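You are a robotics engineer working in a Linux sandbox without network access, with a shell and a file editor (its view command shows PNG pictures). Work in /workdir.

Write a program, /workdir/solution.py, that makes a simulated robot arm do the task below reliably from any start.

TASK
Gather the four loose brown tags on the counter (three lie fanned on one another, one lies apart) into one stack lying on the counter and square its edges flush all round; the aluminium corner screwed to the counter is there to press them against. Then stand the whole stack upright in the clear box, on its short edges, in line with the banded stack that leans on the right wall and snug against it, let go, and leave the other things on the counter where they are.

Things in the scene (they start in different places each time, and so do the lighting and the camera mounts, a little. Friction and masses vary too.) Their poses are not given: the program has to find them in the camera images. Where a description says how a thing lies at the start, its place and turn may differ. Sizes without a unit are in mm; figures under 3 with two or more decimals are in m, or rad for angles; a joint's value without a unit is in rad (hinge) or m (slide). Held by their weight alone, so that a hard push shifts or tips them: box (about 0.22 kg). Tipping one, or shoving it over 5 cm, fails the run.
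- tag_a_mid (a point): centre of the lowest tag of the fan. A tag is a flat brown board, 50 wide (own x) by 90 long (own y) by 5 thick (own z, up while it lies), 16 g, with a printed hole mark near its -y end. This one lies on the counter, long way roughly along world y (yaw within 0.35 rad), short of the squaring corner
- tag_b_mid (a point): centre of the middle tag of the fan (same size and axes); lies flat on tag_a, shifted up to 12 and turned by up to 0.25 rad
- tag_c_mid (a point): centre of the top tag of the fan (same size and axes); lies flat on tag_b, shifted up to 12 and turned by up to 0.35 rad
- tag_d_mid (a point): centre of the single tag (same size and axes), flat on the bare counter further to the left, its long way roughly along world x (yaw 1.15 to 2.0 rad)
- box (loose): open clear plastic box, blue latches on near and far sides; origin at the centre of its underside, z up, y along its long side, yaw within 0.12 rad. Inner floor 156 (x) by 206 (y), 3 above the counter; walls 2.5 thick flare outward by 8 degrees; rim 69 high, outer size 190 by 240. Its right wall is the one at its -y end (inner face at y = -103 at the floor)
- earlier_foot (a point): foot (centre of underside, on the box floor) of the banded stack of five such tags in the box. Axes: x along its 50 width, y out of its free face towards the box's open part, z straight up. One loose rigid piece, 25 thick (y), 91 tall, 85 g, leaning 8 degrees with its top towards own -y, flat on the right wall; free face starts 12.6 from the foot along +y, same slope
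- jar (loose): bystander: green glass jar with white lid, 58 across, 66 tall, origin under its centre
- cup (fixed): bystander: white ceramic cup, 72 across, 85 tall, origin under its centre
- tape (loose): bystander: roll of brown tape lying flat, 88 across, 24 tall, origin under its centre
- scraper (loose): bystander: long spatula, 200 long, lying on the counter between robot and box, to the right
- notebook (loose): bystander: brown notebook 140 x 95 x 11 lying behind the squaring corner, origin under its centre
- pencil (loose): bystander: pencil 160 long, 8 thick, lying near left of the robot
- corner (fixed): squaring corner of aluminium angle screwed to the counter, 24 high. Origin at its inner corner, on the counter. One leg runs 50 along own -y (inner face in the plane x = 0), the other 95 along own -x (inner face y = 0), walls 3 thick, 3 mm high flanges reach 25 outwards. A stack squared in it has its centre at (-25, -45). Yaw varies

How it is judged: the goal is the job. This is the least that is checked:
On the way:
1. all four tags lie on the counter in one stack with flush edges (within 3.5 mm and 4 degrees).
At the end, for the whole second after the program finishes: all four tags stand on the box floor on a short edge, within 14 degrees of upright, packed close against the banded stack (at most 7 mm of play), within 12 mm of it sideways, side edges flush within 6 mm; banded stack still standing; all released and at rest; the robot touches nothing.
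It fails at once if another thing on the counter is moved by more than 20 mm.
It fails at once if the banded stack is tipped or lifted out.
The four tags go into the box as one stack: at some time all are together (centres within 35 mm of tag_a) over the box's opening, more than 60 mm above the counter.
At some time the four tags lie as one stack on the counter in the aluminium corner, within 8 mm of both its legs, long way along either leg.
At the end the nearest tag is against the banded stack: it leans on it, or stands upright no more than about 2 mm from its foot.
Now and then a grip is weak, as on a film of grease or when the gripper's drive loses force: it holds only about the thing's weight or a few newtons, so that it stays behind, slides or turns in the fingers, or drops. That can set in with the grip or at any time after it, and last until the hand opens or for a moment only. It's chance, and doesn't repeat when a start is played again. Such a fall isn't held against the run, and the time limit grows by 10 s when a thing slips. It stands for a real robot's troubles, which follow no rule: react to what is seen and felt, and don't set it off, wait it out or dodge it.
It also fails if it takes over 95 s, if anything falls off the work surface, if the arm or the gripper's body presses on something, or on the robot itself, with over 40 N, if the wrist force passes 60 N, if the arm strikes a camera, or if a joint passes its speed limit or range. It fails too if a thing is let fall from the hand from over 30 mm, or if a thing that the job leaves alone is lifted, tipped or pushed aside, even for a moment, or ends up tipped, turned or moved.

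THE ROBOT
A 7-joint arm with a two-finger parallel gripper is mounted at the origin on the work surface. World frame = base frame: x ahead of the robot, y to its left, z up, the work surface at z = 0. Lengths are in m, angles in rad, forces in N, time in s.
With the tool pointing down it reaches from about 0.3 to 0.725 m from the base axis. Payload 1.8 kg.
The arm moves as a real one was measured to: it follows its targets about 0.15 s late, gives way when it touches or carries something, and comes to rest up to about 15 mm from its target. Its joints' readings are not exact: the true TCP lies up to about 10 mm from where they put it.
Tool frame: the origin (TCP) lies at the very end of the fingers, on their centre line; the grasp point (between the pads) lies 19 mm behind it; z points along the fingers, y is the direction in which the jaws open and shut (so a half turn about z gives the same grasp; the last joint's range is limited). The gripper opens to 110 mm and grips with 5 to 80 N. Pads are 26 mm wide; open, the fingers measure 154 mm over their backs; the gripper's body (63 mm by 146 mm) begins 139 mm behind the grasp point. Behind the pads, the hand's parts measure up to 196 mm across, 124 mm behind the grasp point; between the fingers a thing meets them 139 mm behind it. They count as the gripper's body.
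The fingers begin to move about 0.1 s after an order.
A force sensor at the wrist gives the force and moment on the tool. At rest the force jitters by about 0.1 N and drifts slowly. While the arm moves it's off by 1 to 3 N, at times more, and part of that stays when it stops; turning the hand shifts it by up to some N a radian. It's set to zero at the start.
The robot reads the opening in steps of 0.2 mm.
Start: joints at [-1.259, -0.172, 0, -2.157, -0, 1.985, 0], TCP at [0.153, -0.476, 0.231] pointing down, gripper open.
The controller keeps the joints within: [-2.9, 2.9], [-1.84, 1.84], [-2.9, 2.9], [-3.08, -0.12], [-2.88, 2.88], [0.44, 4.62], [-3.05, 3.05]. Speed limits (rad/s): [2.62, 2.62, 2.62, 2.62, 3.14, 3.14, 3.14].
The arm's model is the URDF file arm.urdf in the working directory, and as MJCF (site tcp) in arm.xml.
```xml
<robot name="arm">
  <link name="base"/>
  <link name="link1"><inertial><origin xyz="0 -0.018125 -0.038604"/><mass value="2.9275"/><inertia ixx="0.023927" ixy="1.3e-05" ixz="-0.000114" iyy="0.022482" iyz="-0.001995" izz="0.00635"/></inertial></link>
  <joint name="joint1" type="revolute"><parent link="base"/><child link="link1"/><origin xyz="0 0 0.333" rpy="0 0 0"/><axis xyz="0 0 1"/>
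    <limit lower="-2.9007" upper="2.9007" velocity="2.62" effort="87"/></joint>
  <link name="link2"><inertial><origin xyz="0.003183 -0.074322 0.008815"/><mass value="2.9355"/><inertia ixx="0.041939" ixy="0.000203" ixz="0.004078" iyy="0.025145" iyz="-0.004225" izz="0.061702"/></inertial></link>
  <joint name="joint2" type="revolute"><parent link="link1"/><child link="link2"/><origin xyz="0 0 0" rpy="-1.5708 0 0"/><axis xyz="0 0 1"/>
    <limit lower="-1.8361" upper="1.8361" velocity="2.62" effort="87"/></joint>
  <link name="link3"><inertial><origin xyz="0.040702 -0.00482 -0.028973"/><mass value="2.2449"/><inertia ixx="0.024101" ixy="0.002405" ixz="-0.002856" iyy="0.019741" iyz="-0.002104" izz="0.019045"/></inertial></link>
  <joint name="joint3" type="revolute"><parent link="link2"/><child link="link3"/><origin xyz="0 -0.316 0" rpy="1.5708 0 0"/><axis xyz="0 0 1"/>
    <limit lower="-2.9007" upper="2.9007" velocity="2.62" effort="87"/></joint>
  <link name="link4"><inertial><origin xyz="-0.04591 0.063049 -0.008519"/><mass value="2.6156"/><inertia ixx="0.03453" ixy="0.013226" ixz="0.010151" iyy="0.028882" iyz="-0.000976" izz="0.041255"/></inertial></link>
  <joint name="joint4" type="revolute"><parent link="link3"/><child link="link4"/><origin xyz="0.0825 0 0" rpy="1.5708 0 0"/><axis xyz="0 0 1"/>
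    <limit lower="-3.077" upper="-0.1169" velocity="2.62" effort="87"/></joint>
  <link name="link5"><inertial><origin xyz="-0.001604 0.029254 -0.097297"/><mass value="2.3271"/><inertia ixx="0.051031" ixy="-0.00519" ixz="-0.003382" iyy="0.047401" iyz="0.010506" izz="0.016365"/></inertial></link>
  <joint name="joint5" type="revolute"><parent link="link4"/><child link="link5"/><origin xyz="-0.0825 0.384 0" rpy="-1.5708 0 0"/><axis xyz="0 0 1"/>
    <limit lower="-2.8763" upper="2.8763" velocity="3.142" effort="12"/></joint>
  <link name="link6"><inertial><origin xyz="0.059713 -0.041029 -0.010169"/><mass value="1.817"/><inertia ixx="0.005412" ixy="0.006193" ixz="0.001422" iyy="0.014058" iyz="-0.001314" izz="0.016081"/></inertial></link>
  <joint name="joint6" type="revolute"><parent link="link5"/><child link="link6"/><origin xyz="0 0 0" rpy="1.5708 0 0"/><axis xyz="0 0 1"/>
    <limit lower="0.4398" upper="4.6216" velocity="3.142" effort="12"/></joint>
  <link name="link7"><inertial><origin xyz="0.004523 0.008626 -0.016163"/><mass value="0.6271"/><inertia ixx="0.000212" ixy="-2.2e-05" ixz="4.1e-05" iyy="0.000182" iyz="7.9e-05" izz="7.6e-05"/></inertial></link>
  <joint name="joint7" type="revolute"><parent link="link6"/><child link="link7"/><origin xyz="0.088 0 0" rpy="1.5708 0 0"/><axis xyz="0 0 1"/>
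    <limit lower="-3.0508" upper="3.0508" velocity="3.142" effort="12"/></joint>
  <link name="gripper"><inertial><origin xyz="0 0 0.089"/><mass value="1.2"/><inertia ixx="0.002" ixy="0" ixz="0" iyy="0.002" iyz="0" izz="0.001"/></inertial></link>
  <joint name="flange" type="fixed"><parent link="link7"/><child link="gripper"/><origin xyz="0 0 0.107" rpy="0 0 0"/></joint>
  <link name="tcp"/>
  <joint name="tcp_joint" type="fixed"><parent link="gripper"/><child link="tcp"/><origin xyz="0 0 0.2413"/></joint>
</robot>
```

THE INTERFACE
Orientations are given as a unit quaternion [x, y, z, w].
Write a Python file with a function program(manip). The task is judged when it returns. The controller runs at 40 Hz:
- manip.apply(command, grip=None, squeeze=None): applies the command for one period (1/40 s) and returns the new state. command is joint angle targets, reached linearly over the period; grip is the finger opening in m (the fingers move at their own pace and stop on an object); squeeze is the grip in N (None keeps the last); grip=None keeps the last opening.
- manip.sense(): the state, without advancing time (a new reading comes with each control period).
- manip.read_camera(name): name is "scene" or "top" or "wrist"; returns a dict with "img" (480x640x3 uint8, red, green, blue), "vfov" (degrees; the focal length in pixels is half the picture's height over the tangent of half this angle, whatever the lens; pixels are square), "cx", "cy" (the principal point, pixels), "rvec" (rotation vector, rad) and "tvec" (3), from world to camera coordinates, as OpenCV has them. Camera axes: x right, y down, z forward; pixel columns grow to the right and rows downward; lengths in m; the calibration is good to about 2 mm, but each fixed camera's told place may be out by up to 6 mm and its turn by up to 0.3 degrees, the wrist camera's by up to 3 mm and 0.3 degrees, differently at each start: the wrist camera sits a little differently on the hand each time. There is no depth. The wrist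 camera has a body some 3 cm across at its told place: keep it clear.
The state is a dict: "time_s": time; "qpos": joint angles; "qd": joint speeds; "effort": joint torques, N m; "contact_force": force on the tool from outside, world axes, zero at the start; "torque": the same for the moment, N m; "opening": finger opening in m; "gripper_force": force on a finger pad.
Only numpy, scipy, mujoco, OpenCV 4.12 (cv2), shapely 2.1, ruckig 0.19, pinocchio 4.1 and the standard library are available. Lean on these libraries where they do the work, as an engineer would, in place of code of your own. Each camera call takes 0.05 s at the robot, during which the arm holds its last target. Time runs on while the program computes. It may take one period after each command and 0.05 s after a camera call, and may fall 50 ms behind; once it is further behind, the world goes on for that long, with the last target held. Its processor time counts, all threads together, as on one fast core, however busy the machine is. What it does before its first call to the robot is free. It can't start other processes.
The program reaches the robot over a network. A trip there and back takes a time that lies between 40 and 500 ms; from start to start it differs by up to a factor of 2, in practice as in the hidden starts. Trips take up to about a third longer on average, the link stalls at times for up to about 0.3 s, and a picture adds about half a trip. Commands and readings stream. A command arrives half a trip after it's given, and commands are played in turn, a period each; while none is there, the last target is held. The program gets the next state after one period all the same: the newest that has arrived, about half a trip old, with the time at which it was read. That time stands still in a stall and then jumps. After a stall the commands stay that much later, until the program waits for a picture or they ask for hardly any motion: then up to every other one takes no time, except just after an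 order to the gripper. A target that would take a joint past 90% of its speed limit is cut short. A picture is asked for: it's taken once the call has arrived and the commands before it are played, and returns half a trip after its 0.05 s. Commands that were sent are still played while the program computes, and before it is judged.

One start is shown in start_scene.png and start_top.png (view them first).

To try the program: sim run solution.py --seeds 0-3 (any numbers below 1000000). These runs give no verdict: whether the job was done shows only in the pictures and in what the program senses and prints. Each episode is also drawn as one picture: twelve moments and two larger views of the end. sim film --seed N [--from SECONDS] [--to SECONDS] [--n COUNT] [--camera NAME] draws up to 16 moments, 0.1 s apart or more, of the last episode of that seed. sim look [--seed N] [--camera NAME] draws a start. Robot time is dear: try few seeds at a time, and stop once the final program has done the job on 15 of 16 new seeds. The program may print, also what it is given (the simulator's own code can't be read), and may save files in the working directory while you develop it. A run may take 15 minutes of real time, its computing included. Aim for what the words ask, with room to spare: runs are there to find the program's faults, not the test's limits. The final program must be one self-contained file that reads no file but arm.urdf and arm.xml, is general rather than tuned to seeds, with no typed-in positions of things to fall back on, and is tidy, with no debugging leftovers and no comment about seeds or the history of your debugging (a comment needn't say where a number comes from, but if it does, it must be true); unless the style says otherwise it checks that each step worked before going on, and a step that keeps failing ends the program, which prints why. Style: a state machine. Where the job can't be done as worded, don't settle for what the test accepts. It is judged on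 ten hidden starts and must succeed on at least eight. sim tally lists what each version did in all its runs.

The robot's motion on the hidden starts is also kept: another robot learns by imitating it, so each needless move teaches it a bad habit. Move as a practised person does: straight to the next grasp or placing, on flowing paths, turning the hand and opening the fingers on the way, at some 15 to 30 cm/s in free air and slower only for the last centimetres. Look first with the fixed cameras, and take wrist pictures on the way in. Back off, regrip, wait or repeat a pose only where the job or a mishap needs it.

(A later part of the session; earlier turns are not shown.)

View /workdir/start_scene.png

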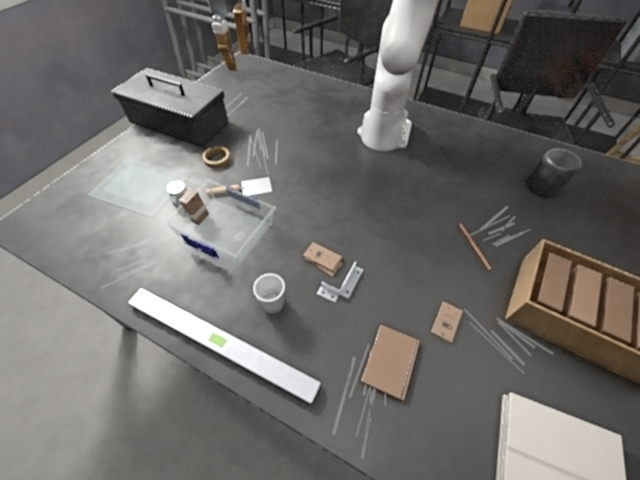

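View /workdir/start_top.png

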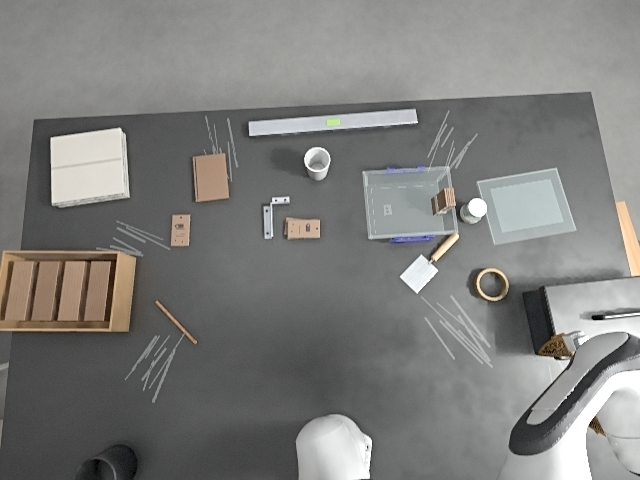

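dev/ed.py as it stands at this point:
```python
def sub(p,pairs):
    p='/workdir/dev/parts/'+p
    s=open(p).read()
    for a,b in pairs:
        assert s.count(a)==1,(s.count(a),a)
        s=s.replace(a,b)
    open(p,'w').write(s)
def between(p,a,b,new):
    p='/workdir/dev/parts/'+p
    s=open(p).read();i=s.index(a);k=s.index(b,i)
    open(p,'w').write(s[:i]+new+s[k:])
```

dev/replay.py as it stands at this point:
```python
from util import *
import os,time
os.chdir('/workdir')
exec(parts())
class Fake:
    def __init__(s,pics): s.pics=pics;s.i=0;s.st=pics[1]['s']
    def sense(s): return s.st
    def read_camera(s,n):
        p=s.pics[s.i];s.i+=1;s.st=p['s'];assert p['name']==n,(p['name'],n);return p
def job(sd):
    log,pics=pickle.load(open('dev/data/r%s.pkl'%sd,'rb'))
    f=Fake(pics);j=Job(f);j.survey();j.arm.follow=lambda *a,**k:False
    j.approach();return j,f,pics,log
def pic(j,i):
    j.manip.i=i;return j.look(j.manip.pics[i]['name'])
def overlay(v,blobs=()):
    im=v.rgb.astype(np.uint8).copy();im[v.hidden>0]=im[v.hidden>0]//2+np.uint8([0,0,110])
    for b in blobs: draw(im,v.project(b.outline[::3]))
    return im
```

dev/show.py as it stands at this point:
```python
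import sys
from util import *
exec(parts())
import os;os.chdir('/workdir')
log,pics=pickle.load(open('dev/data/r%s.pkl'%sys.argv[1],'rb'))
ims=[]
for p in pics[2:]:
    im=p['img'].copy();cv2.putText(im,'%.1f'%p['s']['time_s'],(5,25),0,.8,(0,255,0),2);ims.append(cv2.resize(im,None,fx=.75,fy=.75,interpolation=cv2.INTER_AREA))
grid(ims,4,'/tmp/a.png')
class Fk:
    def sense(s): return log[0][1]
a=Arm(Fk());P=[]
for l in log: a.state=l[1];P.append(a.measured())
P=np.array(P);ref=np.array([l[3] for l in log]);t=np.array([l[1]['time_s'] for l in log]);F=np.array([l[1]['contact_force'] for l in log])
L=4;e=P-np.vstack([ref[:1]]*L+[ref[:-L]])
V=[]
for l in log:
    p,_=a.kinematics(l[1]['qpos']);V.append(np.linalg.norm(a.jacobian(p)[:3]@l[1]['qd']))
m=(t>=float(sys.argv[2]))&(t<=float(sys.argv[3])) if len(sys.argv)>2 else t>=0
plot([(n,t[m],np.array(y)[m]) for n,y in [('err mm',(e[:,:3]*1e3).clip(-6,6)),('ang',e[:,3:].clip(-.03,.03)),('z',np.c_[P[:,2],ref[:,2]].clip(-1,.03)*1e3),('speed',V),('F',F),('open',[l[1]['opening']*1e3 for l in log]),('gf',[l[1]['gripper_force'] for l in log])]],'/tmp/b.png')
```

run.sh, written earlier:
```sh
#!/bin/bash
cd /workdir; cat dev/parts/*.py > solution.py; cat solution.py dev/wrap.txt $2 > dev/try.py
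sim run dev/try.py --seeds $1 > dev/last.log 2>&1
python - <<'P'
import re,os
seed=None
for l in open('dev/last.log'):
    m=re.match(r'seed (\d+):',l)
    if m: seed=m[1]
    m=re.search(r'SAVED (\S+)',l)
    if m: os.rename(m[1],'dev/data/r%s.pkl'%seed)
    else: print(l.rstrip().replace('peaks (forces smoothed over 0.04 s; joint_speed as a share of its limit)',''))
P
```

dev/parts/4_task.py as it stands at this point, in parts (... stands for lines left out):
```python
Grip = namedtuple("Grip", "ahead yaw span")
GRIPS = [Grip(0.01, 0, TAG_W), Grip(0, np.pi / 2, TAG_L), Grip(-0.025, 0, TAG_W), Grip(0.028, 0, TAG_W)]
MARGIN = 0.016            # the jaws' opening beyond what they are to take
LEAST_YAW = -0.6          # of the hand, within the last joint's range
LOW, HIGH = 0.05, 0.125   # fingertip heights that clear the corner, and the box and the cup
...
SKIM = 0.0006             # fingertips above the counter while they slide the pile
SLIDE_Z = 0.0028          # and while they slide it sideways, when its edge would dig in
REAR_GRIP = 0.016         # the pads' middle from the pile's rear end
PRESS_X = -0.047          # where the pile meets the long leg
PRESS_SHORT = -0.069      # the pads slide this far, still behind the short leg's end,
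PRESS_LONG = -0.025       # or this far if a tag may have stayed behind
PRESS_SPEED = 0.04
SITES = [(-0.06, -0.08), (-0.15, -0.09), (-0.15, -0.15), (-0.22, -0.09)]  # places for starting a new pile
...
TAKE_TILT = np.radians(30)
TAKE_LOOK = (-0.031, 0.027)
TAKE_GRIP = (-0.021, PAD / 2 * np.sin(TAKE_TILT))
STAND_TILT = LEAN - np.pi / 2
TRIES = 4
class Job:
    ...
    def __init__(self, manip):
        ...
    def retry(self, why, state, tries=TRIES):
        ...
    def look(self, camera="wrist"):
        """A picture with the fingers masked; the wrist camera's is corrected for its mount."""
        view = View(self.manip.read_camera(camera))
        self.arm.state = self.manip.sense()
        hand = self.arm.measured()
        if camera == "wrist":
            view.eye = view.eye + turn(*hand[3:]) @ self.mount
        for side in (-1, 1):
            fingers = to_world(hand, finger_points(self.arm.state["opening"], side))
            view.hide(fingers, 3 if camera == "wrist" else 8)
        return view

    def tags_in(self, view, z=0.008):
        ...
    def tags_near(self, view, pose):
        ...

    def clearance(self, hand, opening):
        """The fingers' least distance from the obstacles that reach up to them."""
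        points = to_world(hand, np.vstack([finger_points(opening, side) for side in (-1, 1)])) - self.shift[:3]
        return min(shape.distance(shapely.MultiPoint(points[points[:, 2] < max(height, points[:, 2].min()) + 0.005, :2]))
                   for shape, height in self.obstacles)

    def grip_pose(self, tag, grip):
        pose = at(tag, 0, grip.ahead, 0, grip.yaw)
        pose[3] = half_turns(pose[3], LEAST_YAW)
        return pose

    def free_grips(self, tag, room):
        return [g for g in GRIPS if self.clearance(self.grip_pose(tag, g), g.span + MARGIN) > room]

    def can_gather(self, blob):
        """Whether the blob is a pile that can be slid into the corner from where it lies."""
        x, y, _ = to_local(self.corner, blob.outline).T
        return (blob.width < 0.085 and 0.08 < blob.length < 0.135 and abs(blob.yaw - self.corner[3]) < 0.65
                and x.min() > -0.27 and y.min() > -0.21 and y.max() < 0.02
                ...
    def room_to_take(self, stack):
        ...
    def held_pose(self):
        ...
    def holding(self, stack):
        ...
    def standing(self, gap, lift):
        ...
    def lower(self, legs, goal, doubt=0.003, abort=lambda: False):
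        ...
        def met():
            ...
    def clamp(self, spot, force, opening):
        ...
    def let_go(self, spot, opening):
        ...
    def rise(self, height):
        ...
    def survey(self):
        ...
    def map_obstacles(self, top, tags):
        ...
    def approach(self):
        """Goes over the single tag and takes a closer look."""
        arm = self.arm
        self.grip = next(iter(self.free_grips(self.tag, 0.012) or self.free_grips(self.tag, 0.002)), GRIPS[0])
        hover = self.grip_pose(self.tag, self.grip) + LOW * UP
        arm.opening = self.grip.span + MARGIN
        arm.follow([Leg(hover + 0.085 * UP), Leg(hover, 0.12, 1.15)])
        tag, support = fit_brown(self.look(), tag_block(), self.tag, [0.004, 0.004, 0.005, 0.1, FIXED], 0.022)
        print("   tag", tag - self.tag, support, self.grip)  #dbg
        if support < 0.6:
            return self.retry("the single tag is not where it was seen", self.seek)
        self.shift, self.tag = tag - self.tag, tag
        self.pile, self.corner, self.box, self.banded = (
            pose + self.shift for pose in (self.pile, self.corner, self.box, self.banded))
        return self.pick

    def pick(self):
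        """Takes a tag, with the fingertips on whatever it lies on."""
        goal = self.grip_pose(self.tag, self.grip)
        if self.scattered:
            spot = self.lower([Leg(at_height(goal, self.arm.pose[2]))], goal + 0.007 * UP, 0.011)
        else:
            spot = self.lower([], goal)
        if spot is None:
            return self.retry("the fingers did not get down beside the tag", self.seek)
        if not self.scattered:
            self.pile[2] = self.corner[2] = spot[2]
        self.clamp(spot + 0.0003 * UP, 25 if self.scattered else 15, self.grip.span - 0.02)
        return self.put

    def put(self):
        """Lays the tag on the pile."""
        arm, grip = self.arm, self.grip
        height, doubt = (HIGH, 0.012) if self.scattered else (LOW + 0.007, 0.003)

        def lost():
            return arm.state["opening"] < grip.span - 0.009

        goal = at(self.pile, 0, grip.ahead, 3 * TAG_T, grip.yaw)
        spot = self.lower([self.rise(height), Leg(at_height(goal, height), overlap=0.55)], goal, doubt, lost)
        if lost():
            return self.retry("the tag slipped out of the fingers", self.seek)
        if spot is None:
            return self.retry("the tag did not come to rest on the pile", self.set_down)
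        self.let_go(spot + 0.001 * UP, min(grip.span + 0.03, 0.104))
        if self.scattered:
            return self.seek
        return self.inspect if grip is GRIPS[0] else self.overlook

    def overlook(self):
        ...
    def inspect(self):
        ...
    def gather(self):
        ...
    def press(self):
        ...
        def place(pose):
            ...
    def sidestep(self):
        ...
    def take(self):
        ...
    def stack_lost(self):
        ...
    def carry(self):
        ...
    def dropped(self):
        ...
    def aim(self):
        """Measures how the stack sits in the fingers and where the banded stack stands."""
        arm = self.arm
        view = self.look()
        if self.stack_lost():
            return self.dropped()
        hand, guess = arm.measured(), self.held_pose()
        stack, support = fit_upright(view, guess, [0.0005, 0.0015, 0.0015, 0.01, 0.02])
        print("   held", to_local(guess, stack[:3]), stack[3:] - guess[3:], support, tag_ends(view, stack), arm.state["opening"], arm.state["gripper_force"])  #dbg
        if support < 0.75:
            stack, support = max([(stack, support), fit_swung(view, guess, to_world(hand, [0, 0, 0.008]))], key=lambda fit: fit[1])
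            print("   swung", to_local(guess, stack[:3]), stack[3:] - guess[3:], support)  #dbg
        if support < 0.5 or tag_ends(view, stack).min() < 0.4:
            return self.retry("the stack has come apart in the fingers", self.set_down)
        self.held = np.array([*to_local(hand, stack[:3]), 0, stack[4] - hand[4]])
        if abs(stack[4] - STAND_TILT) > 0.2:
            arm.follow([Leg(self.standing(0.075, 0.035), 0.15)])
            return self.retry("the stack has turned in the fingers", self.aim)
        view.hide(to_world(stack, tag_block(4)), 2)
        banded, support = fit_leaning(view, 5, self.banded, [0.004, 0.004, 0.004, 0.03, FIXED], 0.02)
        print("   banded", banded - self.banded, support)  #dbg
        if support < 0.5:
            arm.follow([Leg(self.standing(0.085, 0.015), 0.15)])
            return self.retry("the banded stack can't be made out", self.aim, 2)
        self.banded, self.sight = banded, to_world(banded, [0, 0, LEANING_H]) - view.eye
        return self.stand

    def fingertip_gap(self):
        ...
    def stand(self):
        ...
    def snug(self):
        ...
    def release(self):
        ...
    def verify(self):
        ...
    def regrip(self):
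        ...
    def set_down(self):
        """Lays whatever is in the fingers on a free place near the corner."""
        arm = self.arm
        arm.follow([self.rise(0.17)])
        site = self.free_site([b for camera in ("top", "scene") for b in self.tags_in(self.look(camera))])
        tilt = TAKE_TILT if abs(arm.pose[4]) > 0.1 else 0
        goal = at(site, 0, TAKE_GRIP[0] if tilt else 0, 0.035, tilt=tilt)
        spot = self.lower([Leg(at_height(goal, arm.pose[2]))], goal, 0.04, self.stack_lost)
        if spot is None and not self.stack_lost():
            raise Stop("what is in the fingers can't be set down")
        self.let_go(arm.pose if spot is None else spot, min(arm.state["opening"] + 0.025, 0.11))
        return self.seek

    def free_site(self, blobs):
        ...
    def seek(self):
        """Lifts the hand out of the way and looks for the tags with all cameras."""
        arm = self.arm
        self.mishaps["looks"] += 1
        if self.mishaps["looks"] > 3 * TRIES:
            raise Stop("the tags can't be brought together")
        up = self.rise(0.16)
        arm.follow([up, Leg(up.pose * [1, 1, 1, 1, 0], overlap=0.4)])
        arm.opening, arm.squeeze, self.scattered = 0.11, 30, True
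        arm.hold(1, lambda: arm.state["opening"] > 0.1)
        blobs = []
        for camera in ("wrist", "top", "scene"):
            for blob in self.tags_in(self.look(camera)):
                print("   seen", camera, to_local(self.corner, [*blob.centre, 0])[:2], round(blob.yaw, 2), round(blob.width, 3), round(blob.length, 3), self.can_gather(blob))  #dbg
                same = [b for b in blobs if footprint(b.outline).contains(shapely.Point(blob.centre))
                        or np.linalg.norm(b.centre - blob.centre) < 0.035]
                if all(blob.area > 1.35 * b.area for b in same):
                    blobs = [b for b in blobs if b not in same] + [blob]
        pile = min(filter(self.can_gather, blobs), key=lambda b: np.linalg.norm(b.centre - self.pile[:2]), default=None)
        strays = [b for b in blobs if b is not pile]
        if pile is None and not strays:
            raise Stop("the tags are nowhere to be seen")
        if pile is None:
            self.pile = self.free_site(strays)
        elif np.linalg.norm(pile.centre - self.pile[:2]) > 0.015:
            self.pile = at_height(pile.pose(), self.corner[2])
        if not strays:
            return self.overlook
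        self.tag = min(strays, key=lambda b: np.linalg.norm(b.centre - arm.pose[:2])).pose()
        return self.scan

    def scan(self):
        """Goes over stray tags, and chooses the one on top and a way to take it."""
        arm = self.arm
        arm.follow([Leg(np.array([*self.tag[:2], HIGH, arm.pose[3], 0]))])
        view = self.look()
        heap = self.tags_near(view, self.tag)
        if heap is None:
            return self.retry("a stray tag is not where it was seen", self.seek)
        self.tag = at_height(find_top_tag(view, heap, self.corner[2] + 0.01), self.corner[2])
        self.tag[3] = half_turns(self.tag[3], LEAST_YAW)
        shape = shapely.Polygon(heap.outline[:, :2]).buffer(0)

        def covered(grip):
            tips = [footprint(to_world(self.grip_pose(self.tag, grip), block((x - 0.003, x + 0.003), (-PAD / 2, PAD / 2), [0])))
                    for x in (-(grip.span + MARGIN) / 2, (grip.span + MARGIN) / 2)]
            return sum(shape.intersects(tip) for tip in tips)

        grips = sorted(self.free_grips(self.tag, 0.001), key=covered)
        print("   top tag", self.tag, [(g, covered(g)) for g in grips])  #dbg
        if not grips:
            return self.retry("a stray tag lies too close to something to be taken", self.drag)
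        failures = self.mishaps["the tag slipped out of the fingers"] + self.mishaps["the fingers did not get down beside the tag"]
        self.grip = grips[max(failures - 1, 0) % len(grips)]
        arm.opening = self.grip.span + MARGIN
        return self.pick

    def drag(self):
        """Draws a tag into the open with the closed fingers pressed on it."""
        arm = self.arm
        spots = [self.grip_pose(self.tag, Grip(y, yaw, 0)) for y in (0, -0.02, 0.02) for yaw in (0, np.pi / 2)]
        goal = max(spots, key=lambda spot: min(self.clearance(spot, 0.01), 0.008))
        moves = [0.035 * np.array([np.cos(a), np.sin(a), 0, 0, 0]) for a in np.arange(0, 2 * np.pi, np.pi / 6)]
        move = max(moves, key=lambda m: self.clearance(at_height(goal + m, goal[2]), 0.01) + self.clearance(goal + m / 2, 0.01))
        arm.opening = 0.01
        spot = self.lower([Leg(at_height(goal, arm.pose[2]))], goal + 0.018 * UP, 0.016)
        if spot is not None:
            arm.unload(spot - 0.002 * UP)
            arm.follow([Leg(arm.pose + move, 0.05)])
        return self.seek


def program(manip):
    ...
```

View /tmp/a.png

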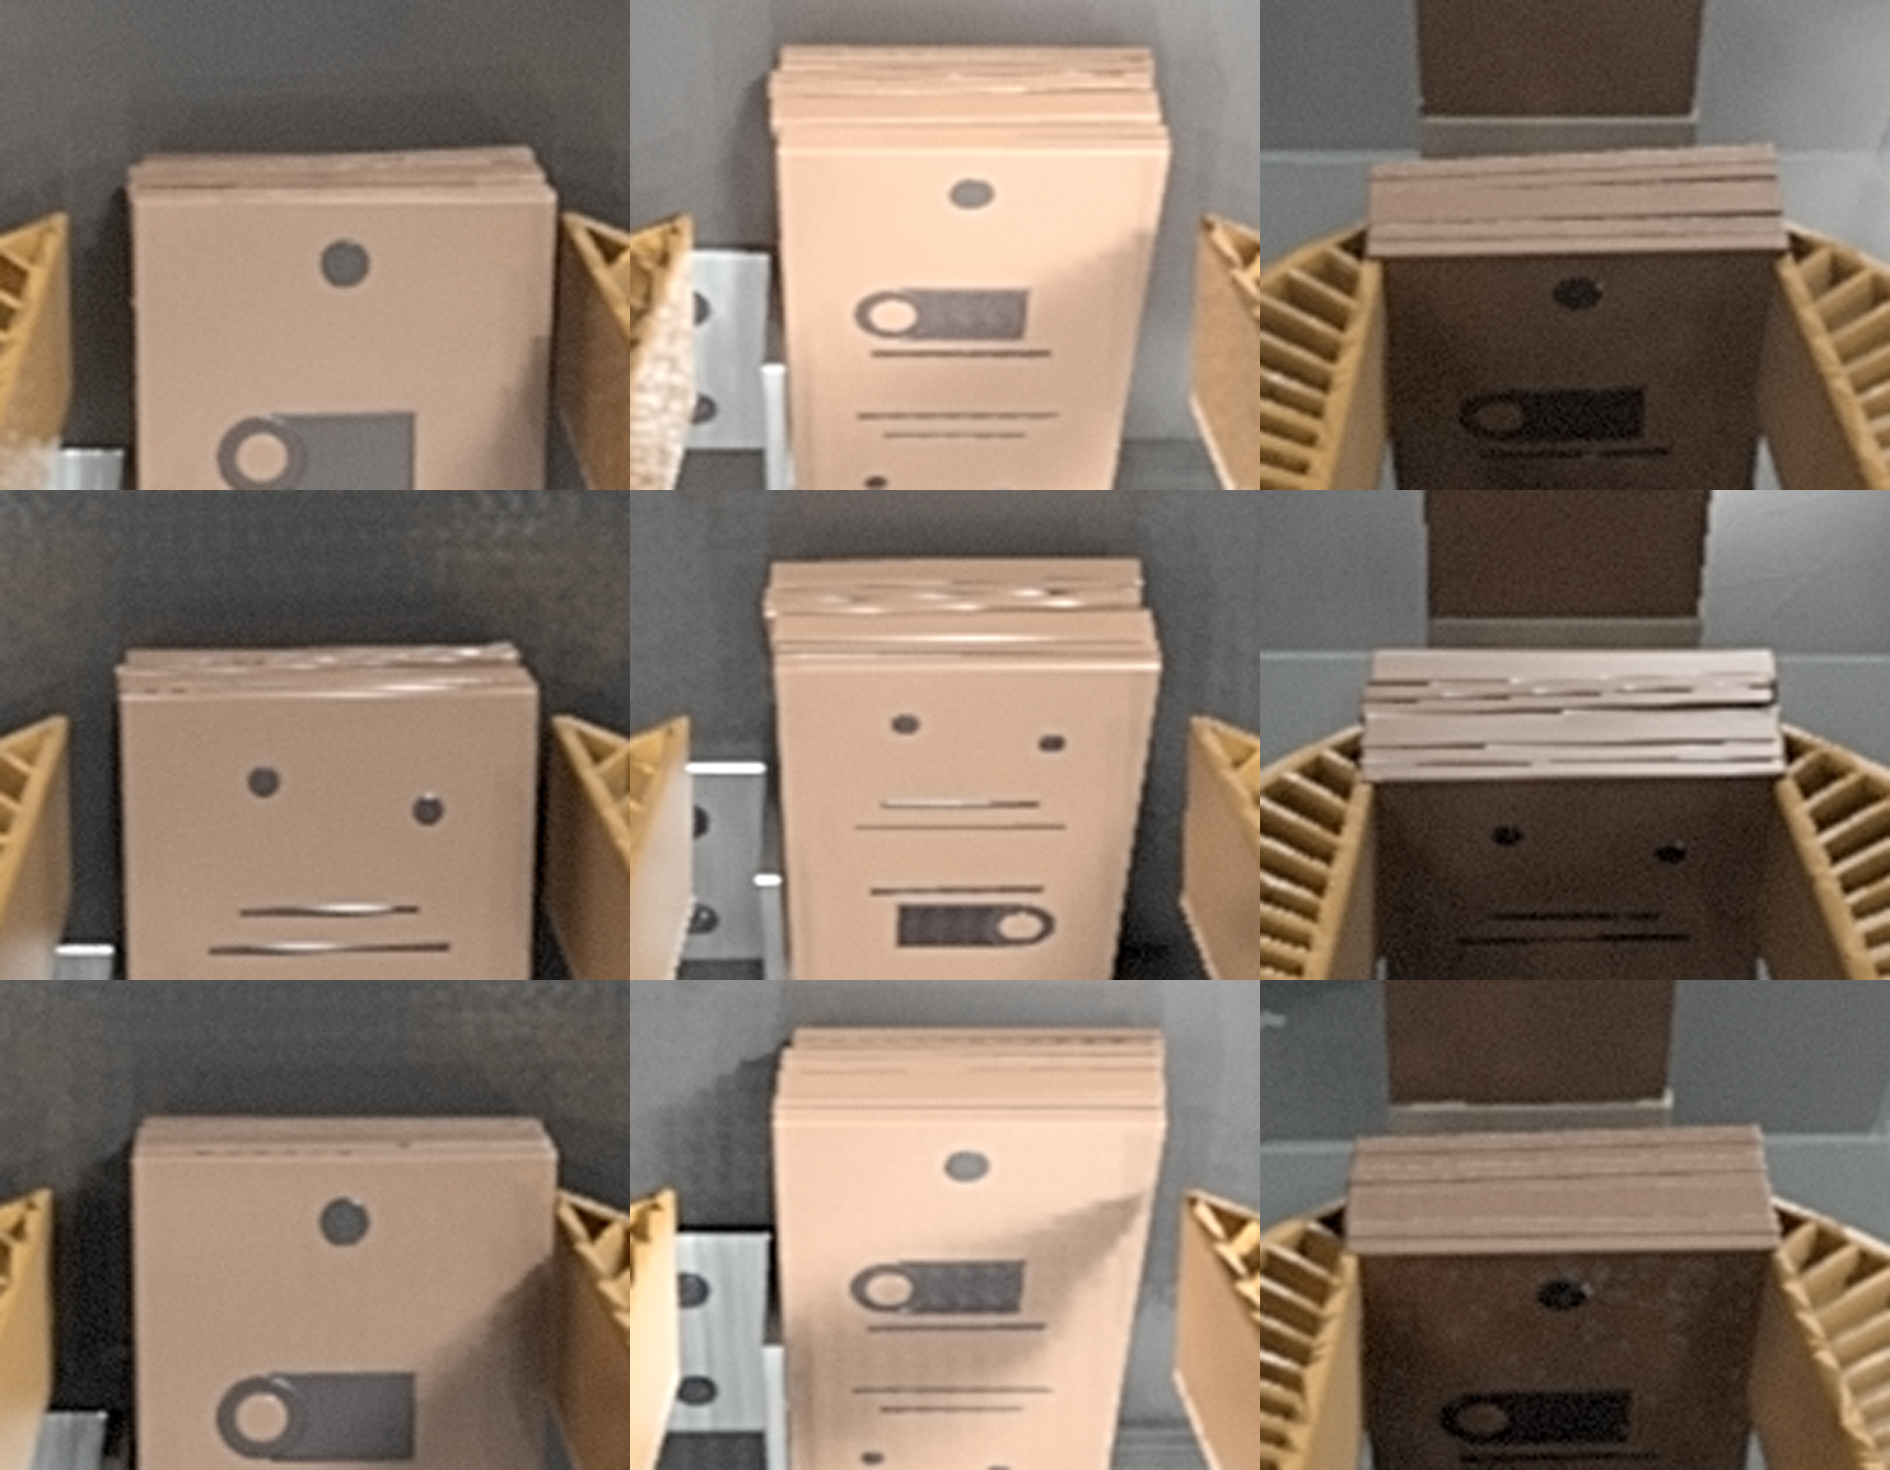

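```bash
cd /workdir/dev; python - <<'P'
from ed import *
T='4_task.py'
sub(T,[('.min() < 0.4:','.min() < 0.65:'),
('''        """A picture with the fingers masked; the wrist camera's is corrected for its mount."""''','''        """A picture in the world of the joint readings, with the fingers masked."""'''),
('''        if camera == "wrist":
            view.eye = view.eye + turn(*hand[3:]) @ self.mount
''','''        view.eye += turn(*hand[3:]) @ self.mount if camera == "wrist" else self.shift[:3]
'''),
('''    def free_grips(self, tag, room):
        return [g for g in GRIPS if self.clearance(self.grip_pose(tag, g), g.span + MARGIN) > room]
''','''    def put_pose(self, grip):
        return at(self.pile, 0, grip.ahead, 3 * TAG_T, grip.yaw)

    def free_grips(self, room):
        """The grips with room for the fingers beside the tag to be fetched, and over the pile."""
        return [g for g in GRIPS if self.clearance(self.grip_pose(g), g.span + MARGIN) > room
                and self.clearance(self.put_pose(g), g.span + MARGIN) > 0.002]
'''),
('''    def grip_pose(self, tag, grip):
        pose = at(tag, 0''','''    def grip_pose(self, grip):
        pose = at(self.tag, 0'''),
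('self.free_grips(self.tag, 0.012) or self.free_grips(self.tag, 0.002)','self.free_grips(0.012) or self.free_grips(0.002)'),
('hover = self.grip_pose(self.tag, self.grip)','hover = self.grip_pose(self.grip)'),
('goal = self.grip_pose(self.tag, self.grip)','goal = self.grip_pose(self.grip)'),
('self.grip_pose(self.tag, grip), block','self.grip_pose(grip), block'),
('self.free_grips(self.tag, 0.001)','self.free_grips(0.001)'),
('self.grip_pose(self.tag, Grip','self.grip_pose(Grip'),
('goal = at(self.pile, 0, grip.ahead, 3 * TAG_T, grip.yaw)\n        spot','goal = self.put_pose(grip)\n        spot'),
('''        pile = min(filter(self.can_gather, blobs), key=lambda b: np.linalg.norm(b.centre - self.pile[:2]), default=None)
''','''        piles = [b for b in blobs if self.can_gather(b)
                 and (len(blobs) == 1 or to_local(self.corner, b.pose()[:3])[1] < -TAG_L / 2 - 0.012)]
        pile = min(piles, key=lambda b: np.linalg.norm(b.centre - self.pile[:2]), default=None)
'''),
('self.pile[:2]) > 0.015:','self.pile[:2]) > 0.025:'),
('''        site = self.free_site([b for camera''','''        self.pile = self.free_site([b for camera'''),
('goal = at(site, 0, TAKE_GRIP[0] if tilt','goal = at(self.pile, 0, TAKE_GRIP[0] if tilt'),
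])
P
cat > t8.py <<'P'
from replay import *
# grips chosen on the stored starts
for i in range(20):
    d=load(i);pics=[dict(d['top'],name='top'),dict(d['wrist'],name='wrist')]
    st=pickle.load(open('dev/data/r13.pkl','rb'))[1][1]['s'] if i==0 else st
    for p in pics:p['s']=st
    j=Job(Fake(pics));t0=time.process_time();n=j.survey();t1=time.process_time()
    print(i,n.__name__,'%.2f'%(t1-t0),[(round(j.clearance(j.grip_pose(g),g.span+MARGIN)*1e3),round(j.clearance(j.put_pose(g),g.span+MARGIN)*1e3)) for g in GRIPS],j.room_to_take(at(j.corner,-.025,-.045,0)),len(j.obstacles),to_local(j.corner,j.pile[:3]))
P
python t8.py; cd ..; dev/run.sh 13 dev/p_left.txt | cut -c1-250 | tail -n +20; cd dev; python show.py 13
```

```text
0 approach 0.07 [(14, 48), (51, 18), (30, 57), (13, 33)] True 12 [-0.084  -0.0801 -0.    ]
1 approach 0.06 [(0, 43), (24, 32), (0, 73), (0, 32)] True 11 [-0.0742 -0.0939 -0.    ]
2 approach 0.06 [(28, 40), (22, 23), (22, 61), (30, 38)] True 12 [-0.0778 -0.0841 -0.    ]
3 approach 0.05 [(55, 36), (84, 35), (57, 60), (55, 34)] True 12 [-0.0658 -0.0966 -0.    ]
4 approach 0.06 [(17, 40), (42, 19), (12, 49), (20, 32)] True 11 [-0.0741 -0.0807  0.    ]
5 approach 0.05 [(27, 44), (25, 27), (57, 55), (16, 38)] True 11 [-0.0761 -0.0886  0.    ]
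6 approach 0.05 [(66, 35), (42, 38), (68, 30), (48, 30)] False 10 [-0.061  -0.1004 -0.    ]
7 approach 0.05 [(0, 37), (48, 26), (0, 62), (0, 32)] True 12 [-0.073  -0.0862  0.    ]
8 approach 0.05 [(80, 45), (88, 31), (83, 62), (79, 44)] True 12 [-0.0773 -0.0926 -0.    ]
9 approach 0.05 [(12, 47), (56, 38), (18, 64), (12, 46)] True 12 [-0.0752 -0.0997 -0.    ]
10 approach 0.06 [(33, 35), (57, 29), (61, 37), (23, 34)] True 10 [-0.0666 -0.0911  0.    ]
11 approach 0.05 [(0, 27), (40, 16), (30, 56), (0, 21)] True 10 [-0.0667 -0.0778 -0.    ]
12 approach 0.06 [(54, 41), (47, 31), (25, 66), (71, 36)] True 10 [-0.0749 -0.0921 -0.    ]
13 approach 0.05 [(75, 39), (43, 35), (41, 57), (93, 38)] True 11 [-0.0674 -0.0966 -0.    ]
14 approach 0.05 [(62, 45), (41, 23), (92, 65), (46, 43)] True 10 [-0.0801 -0.0887  0.    ]
15 approach 0.05 [(33, 34), (54, 14), (34, 53), (32, 18)] True 11 [-0.0612 -0.089   0.    ]
16 approach 0.05 [(77, 32), (93, 23), (75, 49), (82, 32)] True 10 [-0.0664 -0.0852 -0.    ]
17 approach 0.05 [(54, 43), (92, 36), (60, 68), (53, 38)] True 10 [-0.0739 -0.0971 -0.    ]
18 approach 0.05 [(72, 37), (66, 18), (97, 15), (60, 28)] False 11 [-0.0705 -0.0794  0.    ]
19 approach 0.05 [(29, 37), (68, 31), (28, 58), (31, 36)] True 11 [-0.0681 -0.0935 -0.    ]
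     12.6 inspect
     12.6    corner [-0.0001 -0.0014 -0.0002  0.0021  0.    ] 0.9534883720930233
     12.6    pile [-0.0258 -0.0407  0.    ] 0.011683458019238549 0.054323459161258136 0.10367860507654039
     12.6    stack [ 0.0002 -0.0001  0.0001] 5.136944268973459e-05 0.8 0.0013843402138363024
     12.6 take
     13.9    take [-0.0028 -0.0047 -0.0003] -0.01338332718097645 0.7307692307692307
     15.3    hit -0.0038355970224936455
     15.3 INDUCED: high grip
     16.3 carry
     19.3 aim
     19.3    held [-0.0007  0.0005 -0.0005] [ 0.0165 -0.0277] 0.6782608695652174 [0.4652 0.9953 1.0528 1.0047] 0.047759 29.893247952313686
     19.3    swung [-0.0007  0.0005 -0.0005] [ 0.0165 -0.0277] 0.6782608695652174
     19.3 the stack has come apart in the fingers; going on with 'set_down'
     19.3 set_down
     28.1    hit -0.03252913474209121
     28.3 seek
     31.0    seen wrist [-0.1435 -0.0886] 0.0 0.057 0.098 True
     31.0    seen scene [-0.0363 -0.0504] 0.1 0.056 0.09 True
     31.0    seen scene [-0.1574 -0.0903] -0.01 0.06 0.096 True
     31.0 scan
     32.9    top tag [0.6042 0.1749 0.0013 0.     0.    ] [(Grip(ahead=-0.025, yaw=0, span=0.05), 0)]
     32.9 pick
     35.6    hit -0.00637164051954844
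     35.9 put
     36.3    hit -0.006834594119914876
     36.5 the tag slipped out of the fingers; going on with 'seek'
     36.5 seek
     38.4    seen wrist [-0.0238 -0.048 ] 0.0 0.053 0.1 True
     38.4    seen wrist [-0.1416 -0.0908] -0.01 0.055 0.096 True
     38.4    seen top [-0.1413 -0.0876] -0.17 0.053 0.096 True
     38.4    seen scene [-0.0333 -0.0502] 0.39 0.055 0.091 True
     38.4    seen scene [-0.1554 -0.0617] 1.19 0.046 0.059 False
     38.4 scan
     39.4    top tag [0.6034 0.172  0.0013 0.     0.    ] [(Grip(ahead=-0.025, yaw=0, span=0.05), 0)]
     39.4 pick
     42.4    hit -0.006839969015714511
     42.7 put
     46.3    hit -0.0005688498346193491
     46.5 seek
     48.3    seen wrist [-0.1312 -0.0831] -0.2 0.092 0.12 False
     48.3    seen scene [-0.1435 -0.0858] -0.14 0.081 0.108 True
     48.3 Stopped: there is no free place for a new pile
seed 13 drawn, picture: /workdir/pics/film_49_13.png
1 run
```

View /tmp/a.png

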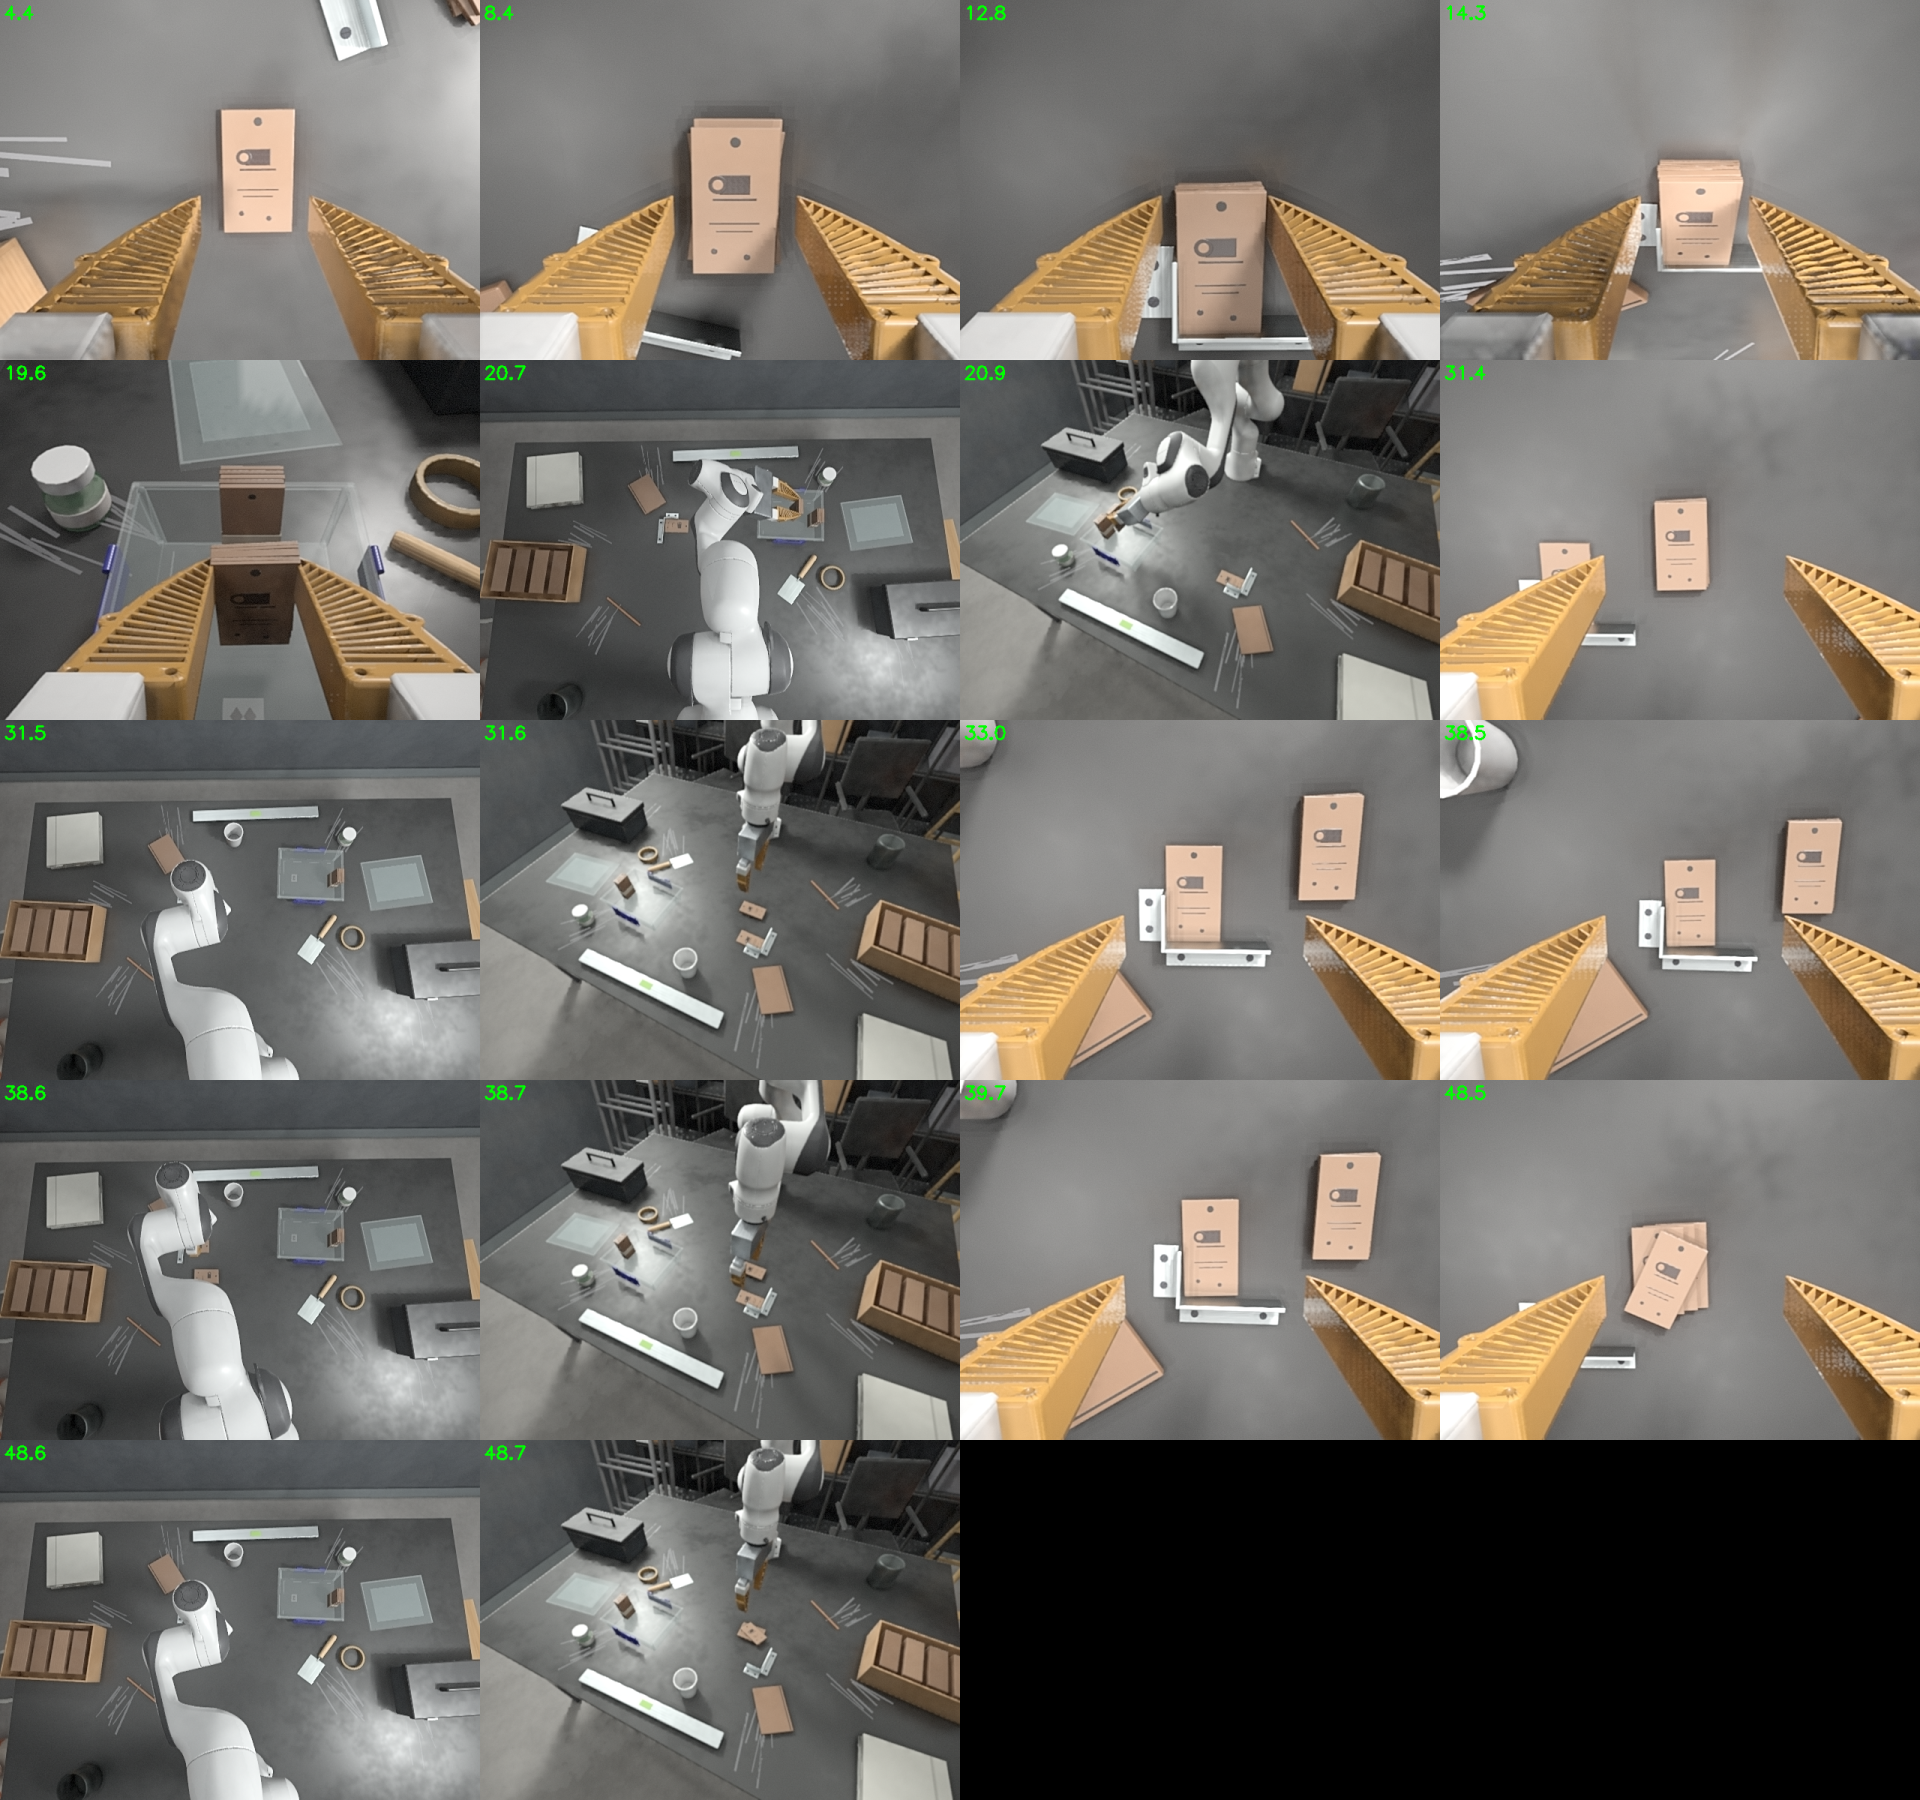

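```bash
cd /workdir/dev; python show.py 13 33 48; sim film --seed 13 --from 35 --to 47 --n 16 2>&1 | tail -1
```

View /tmp/b.png

```text
picture: /workdir/dev/pics/part_0_13.png
```

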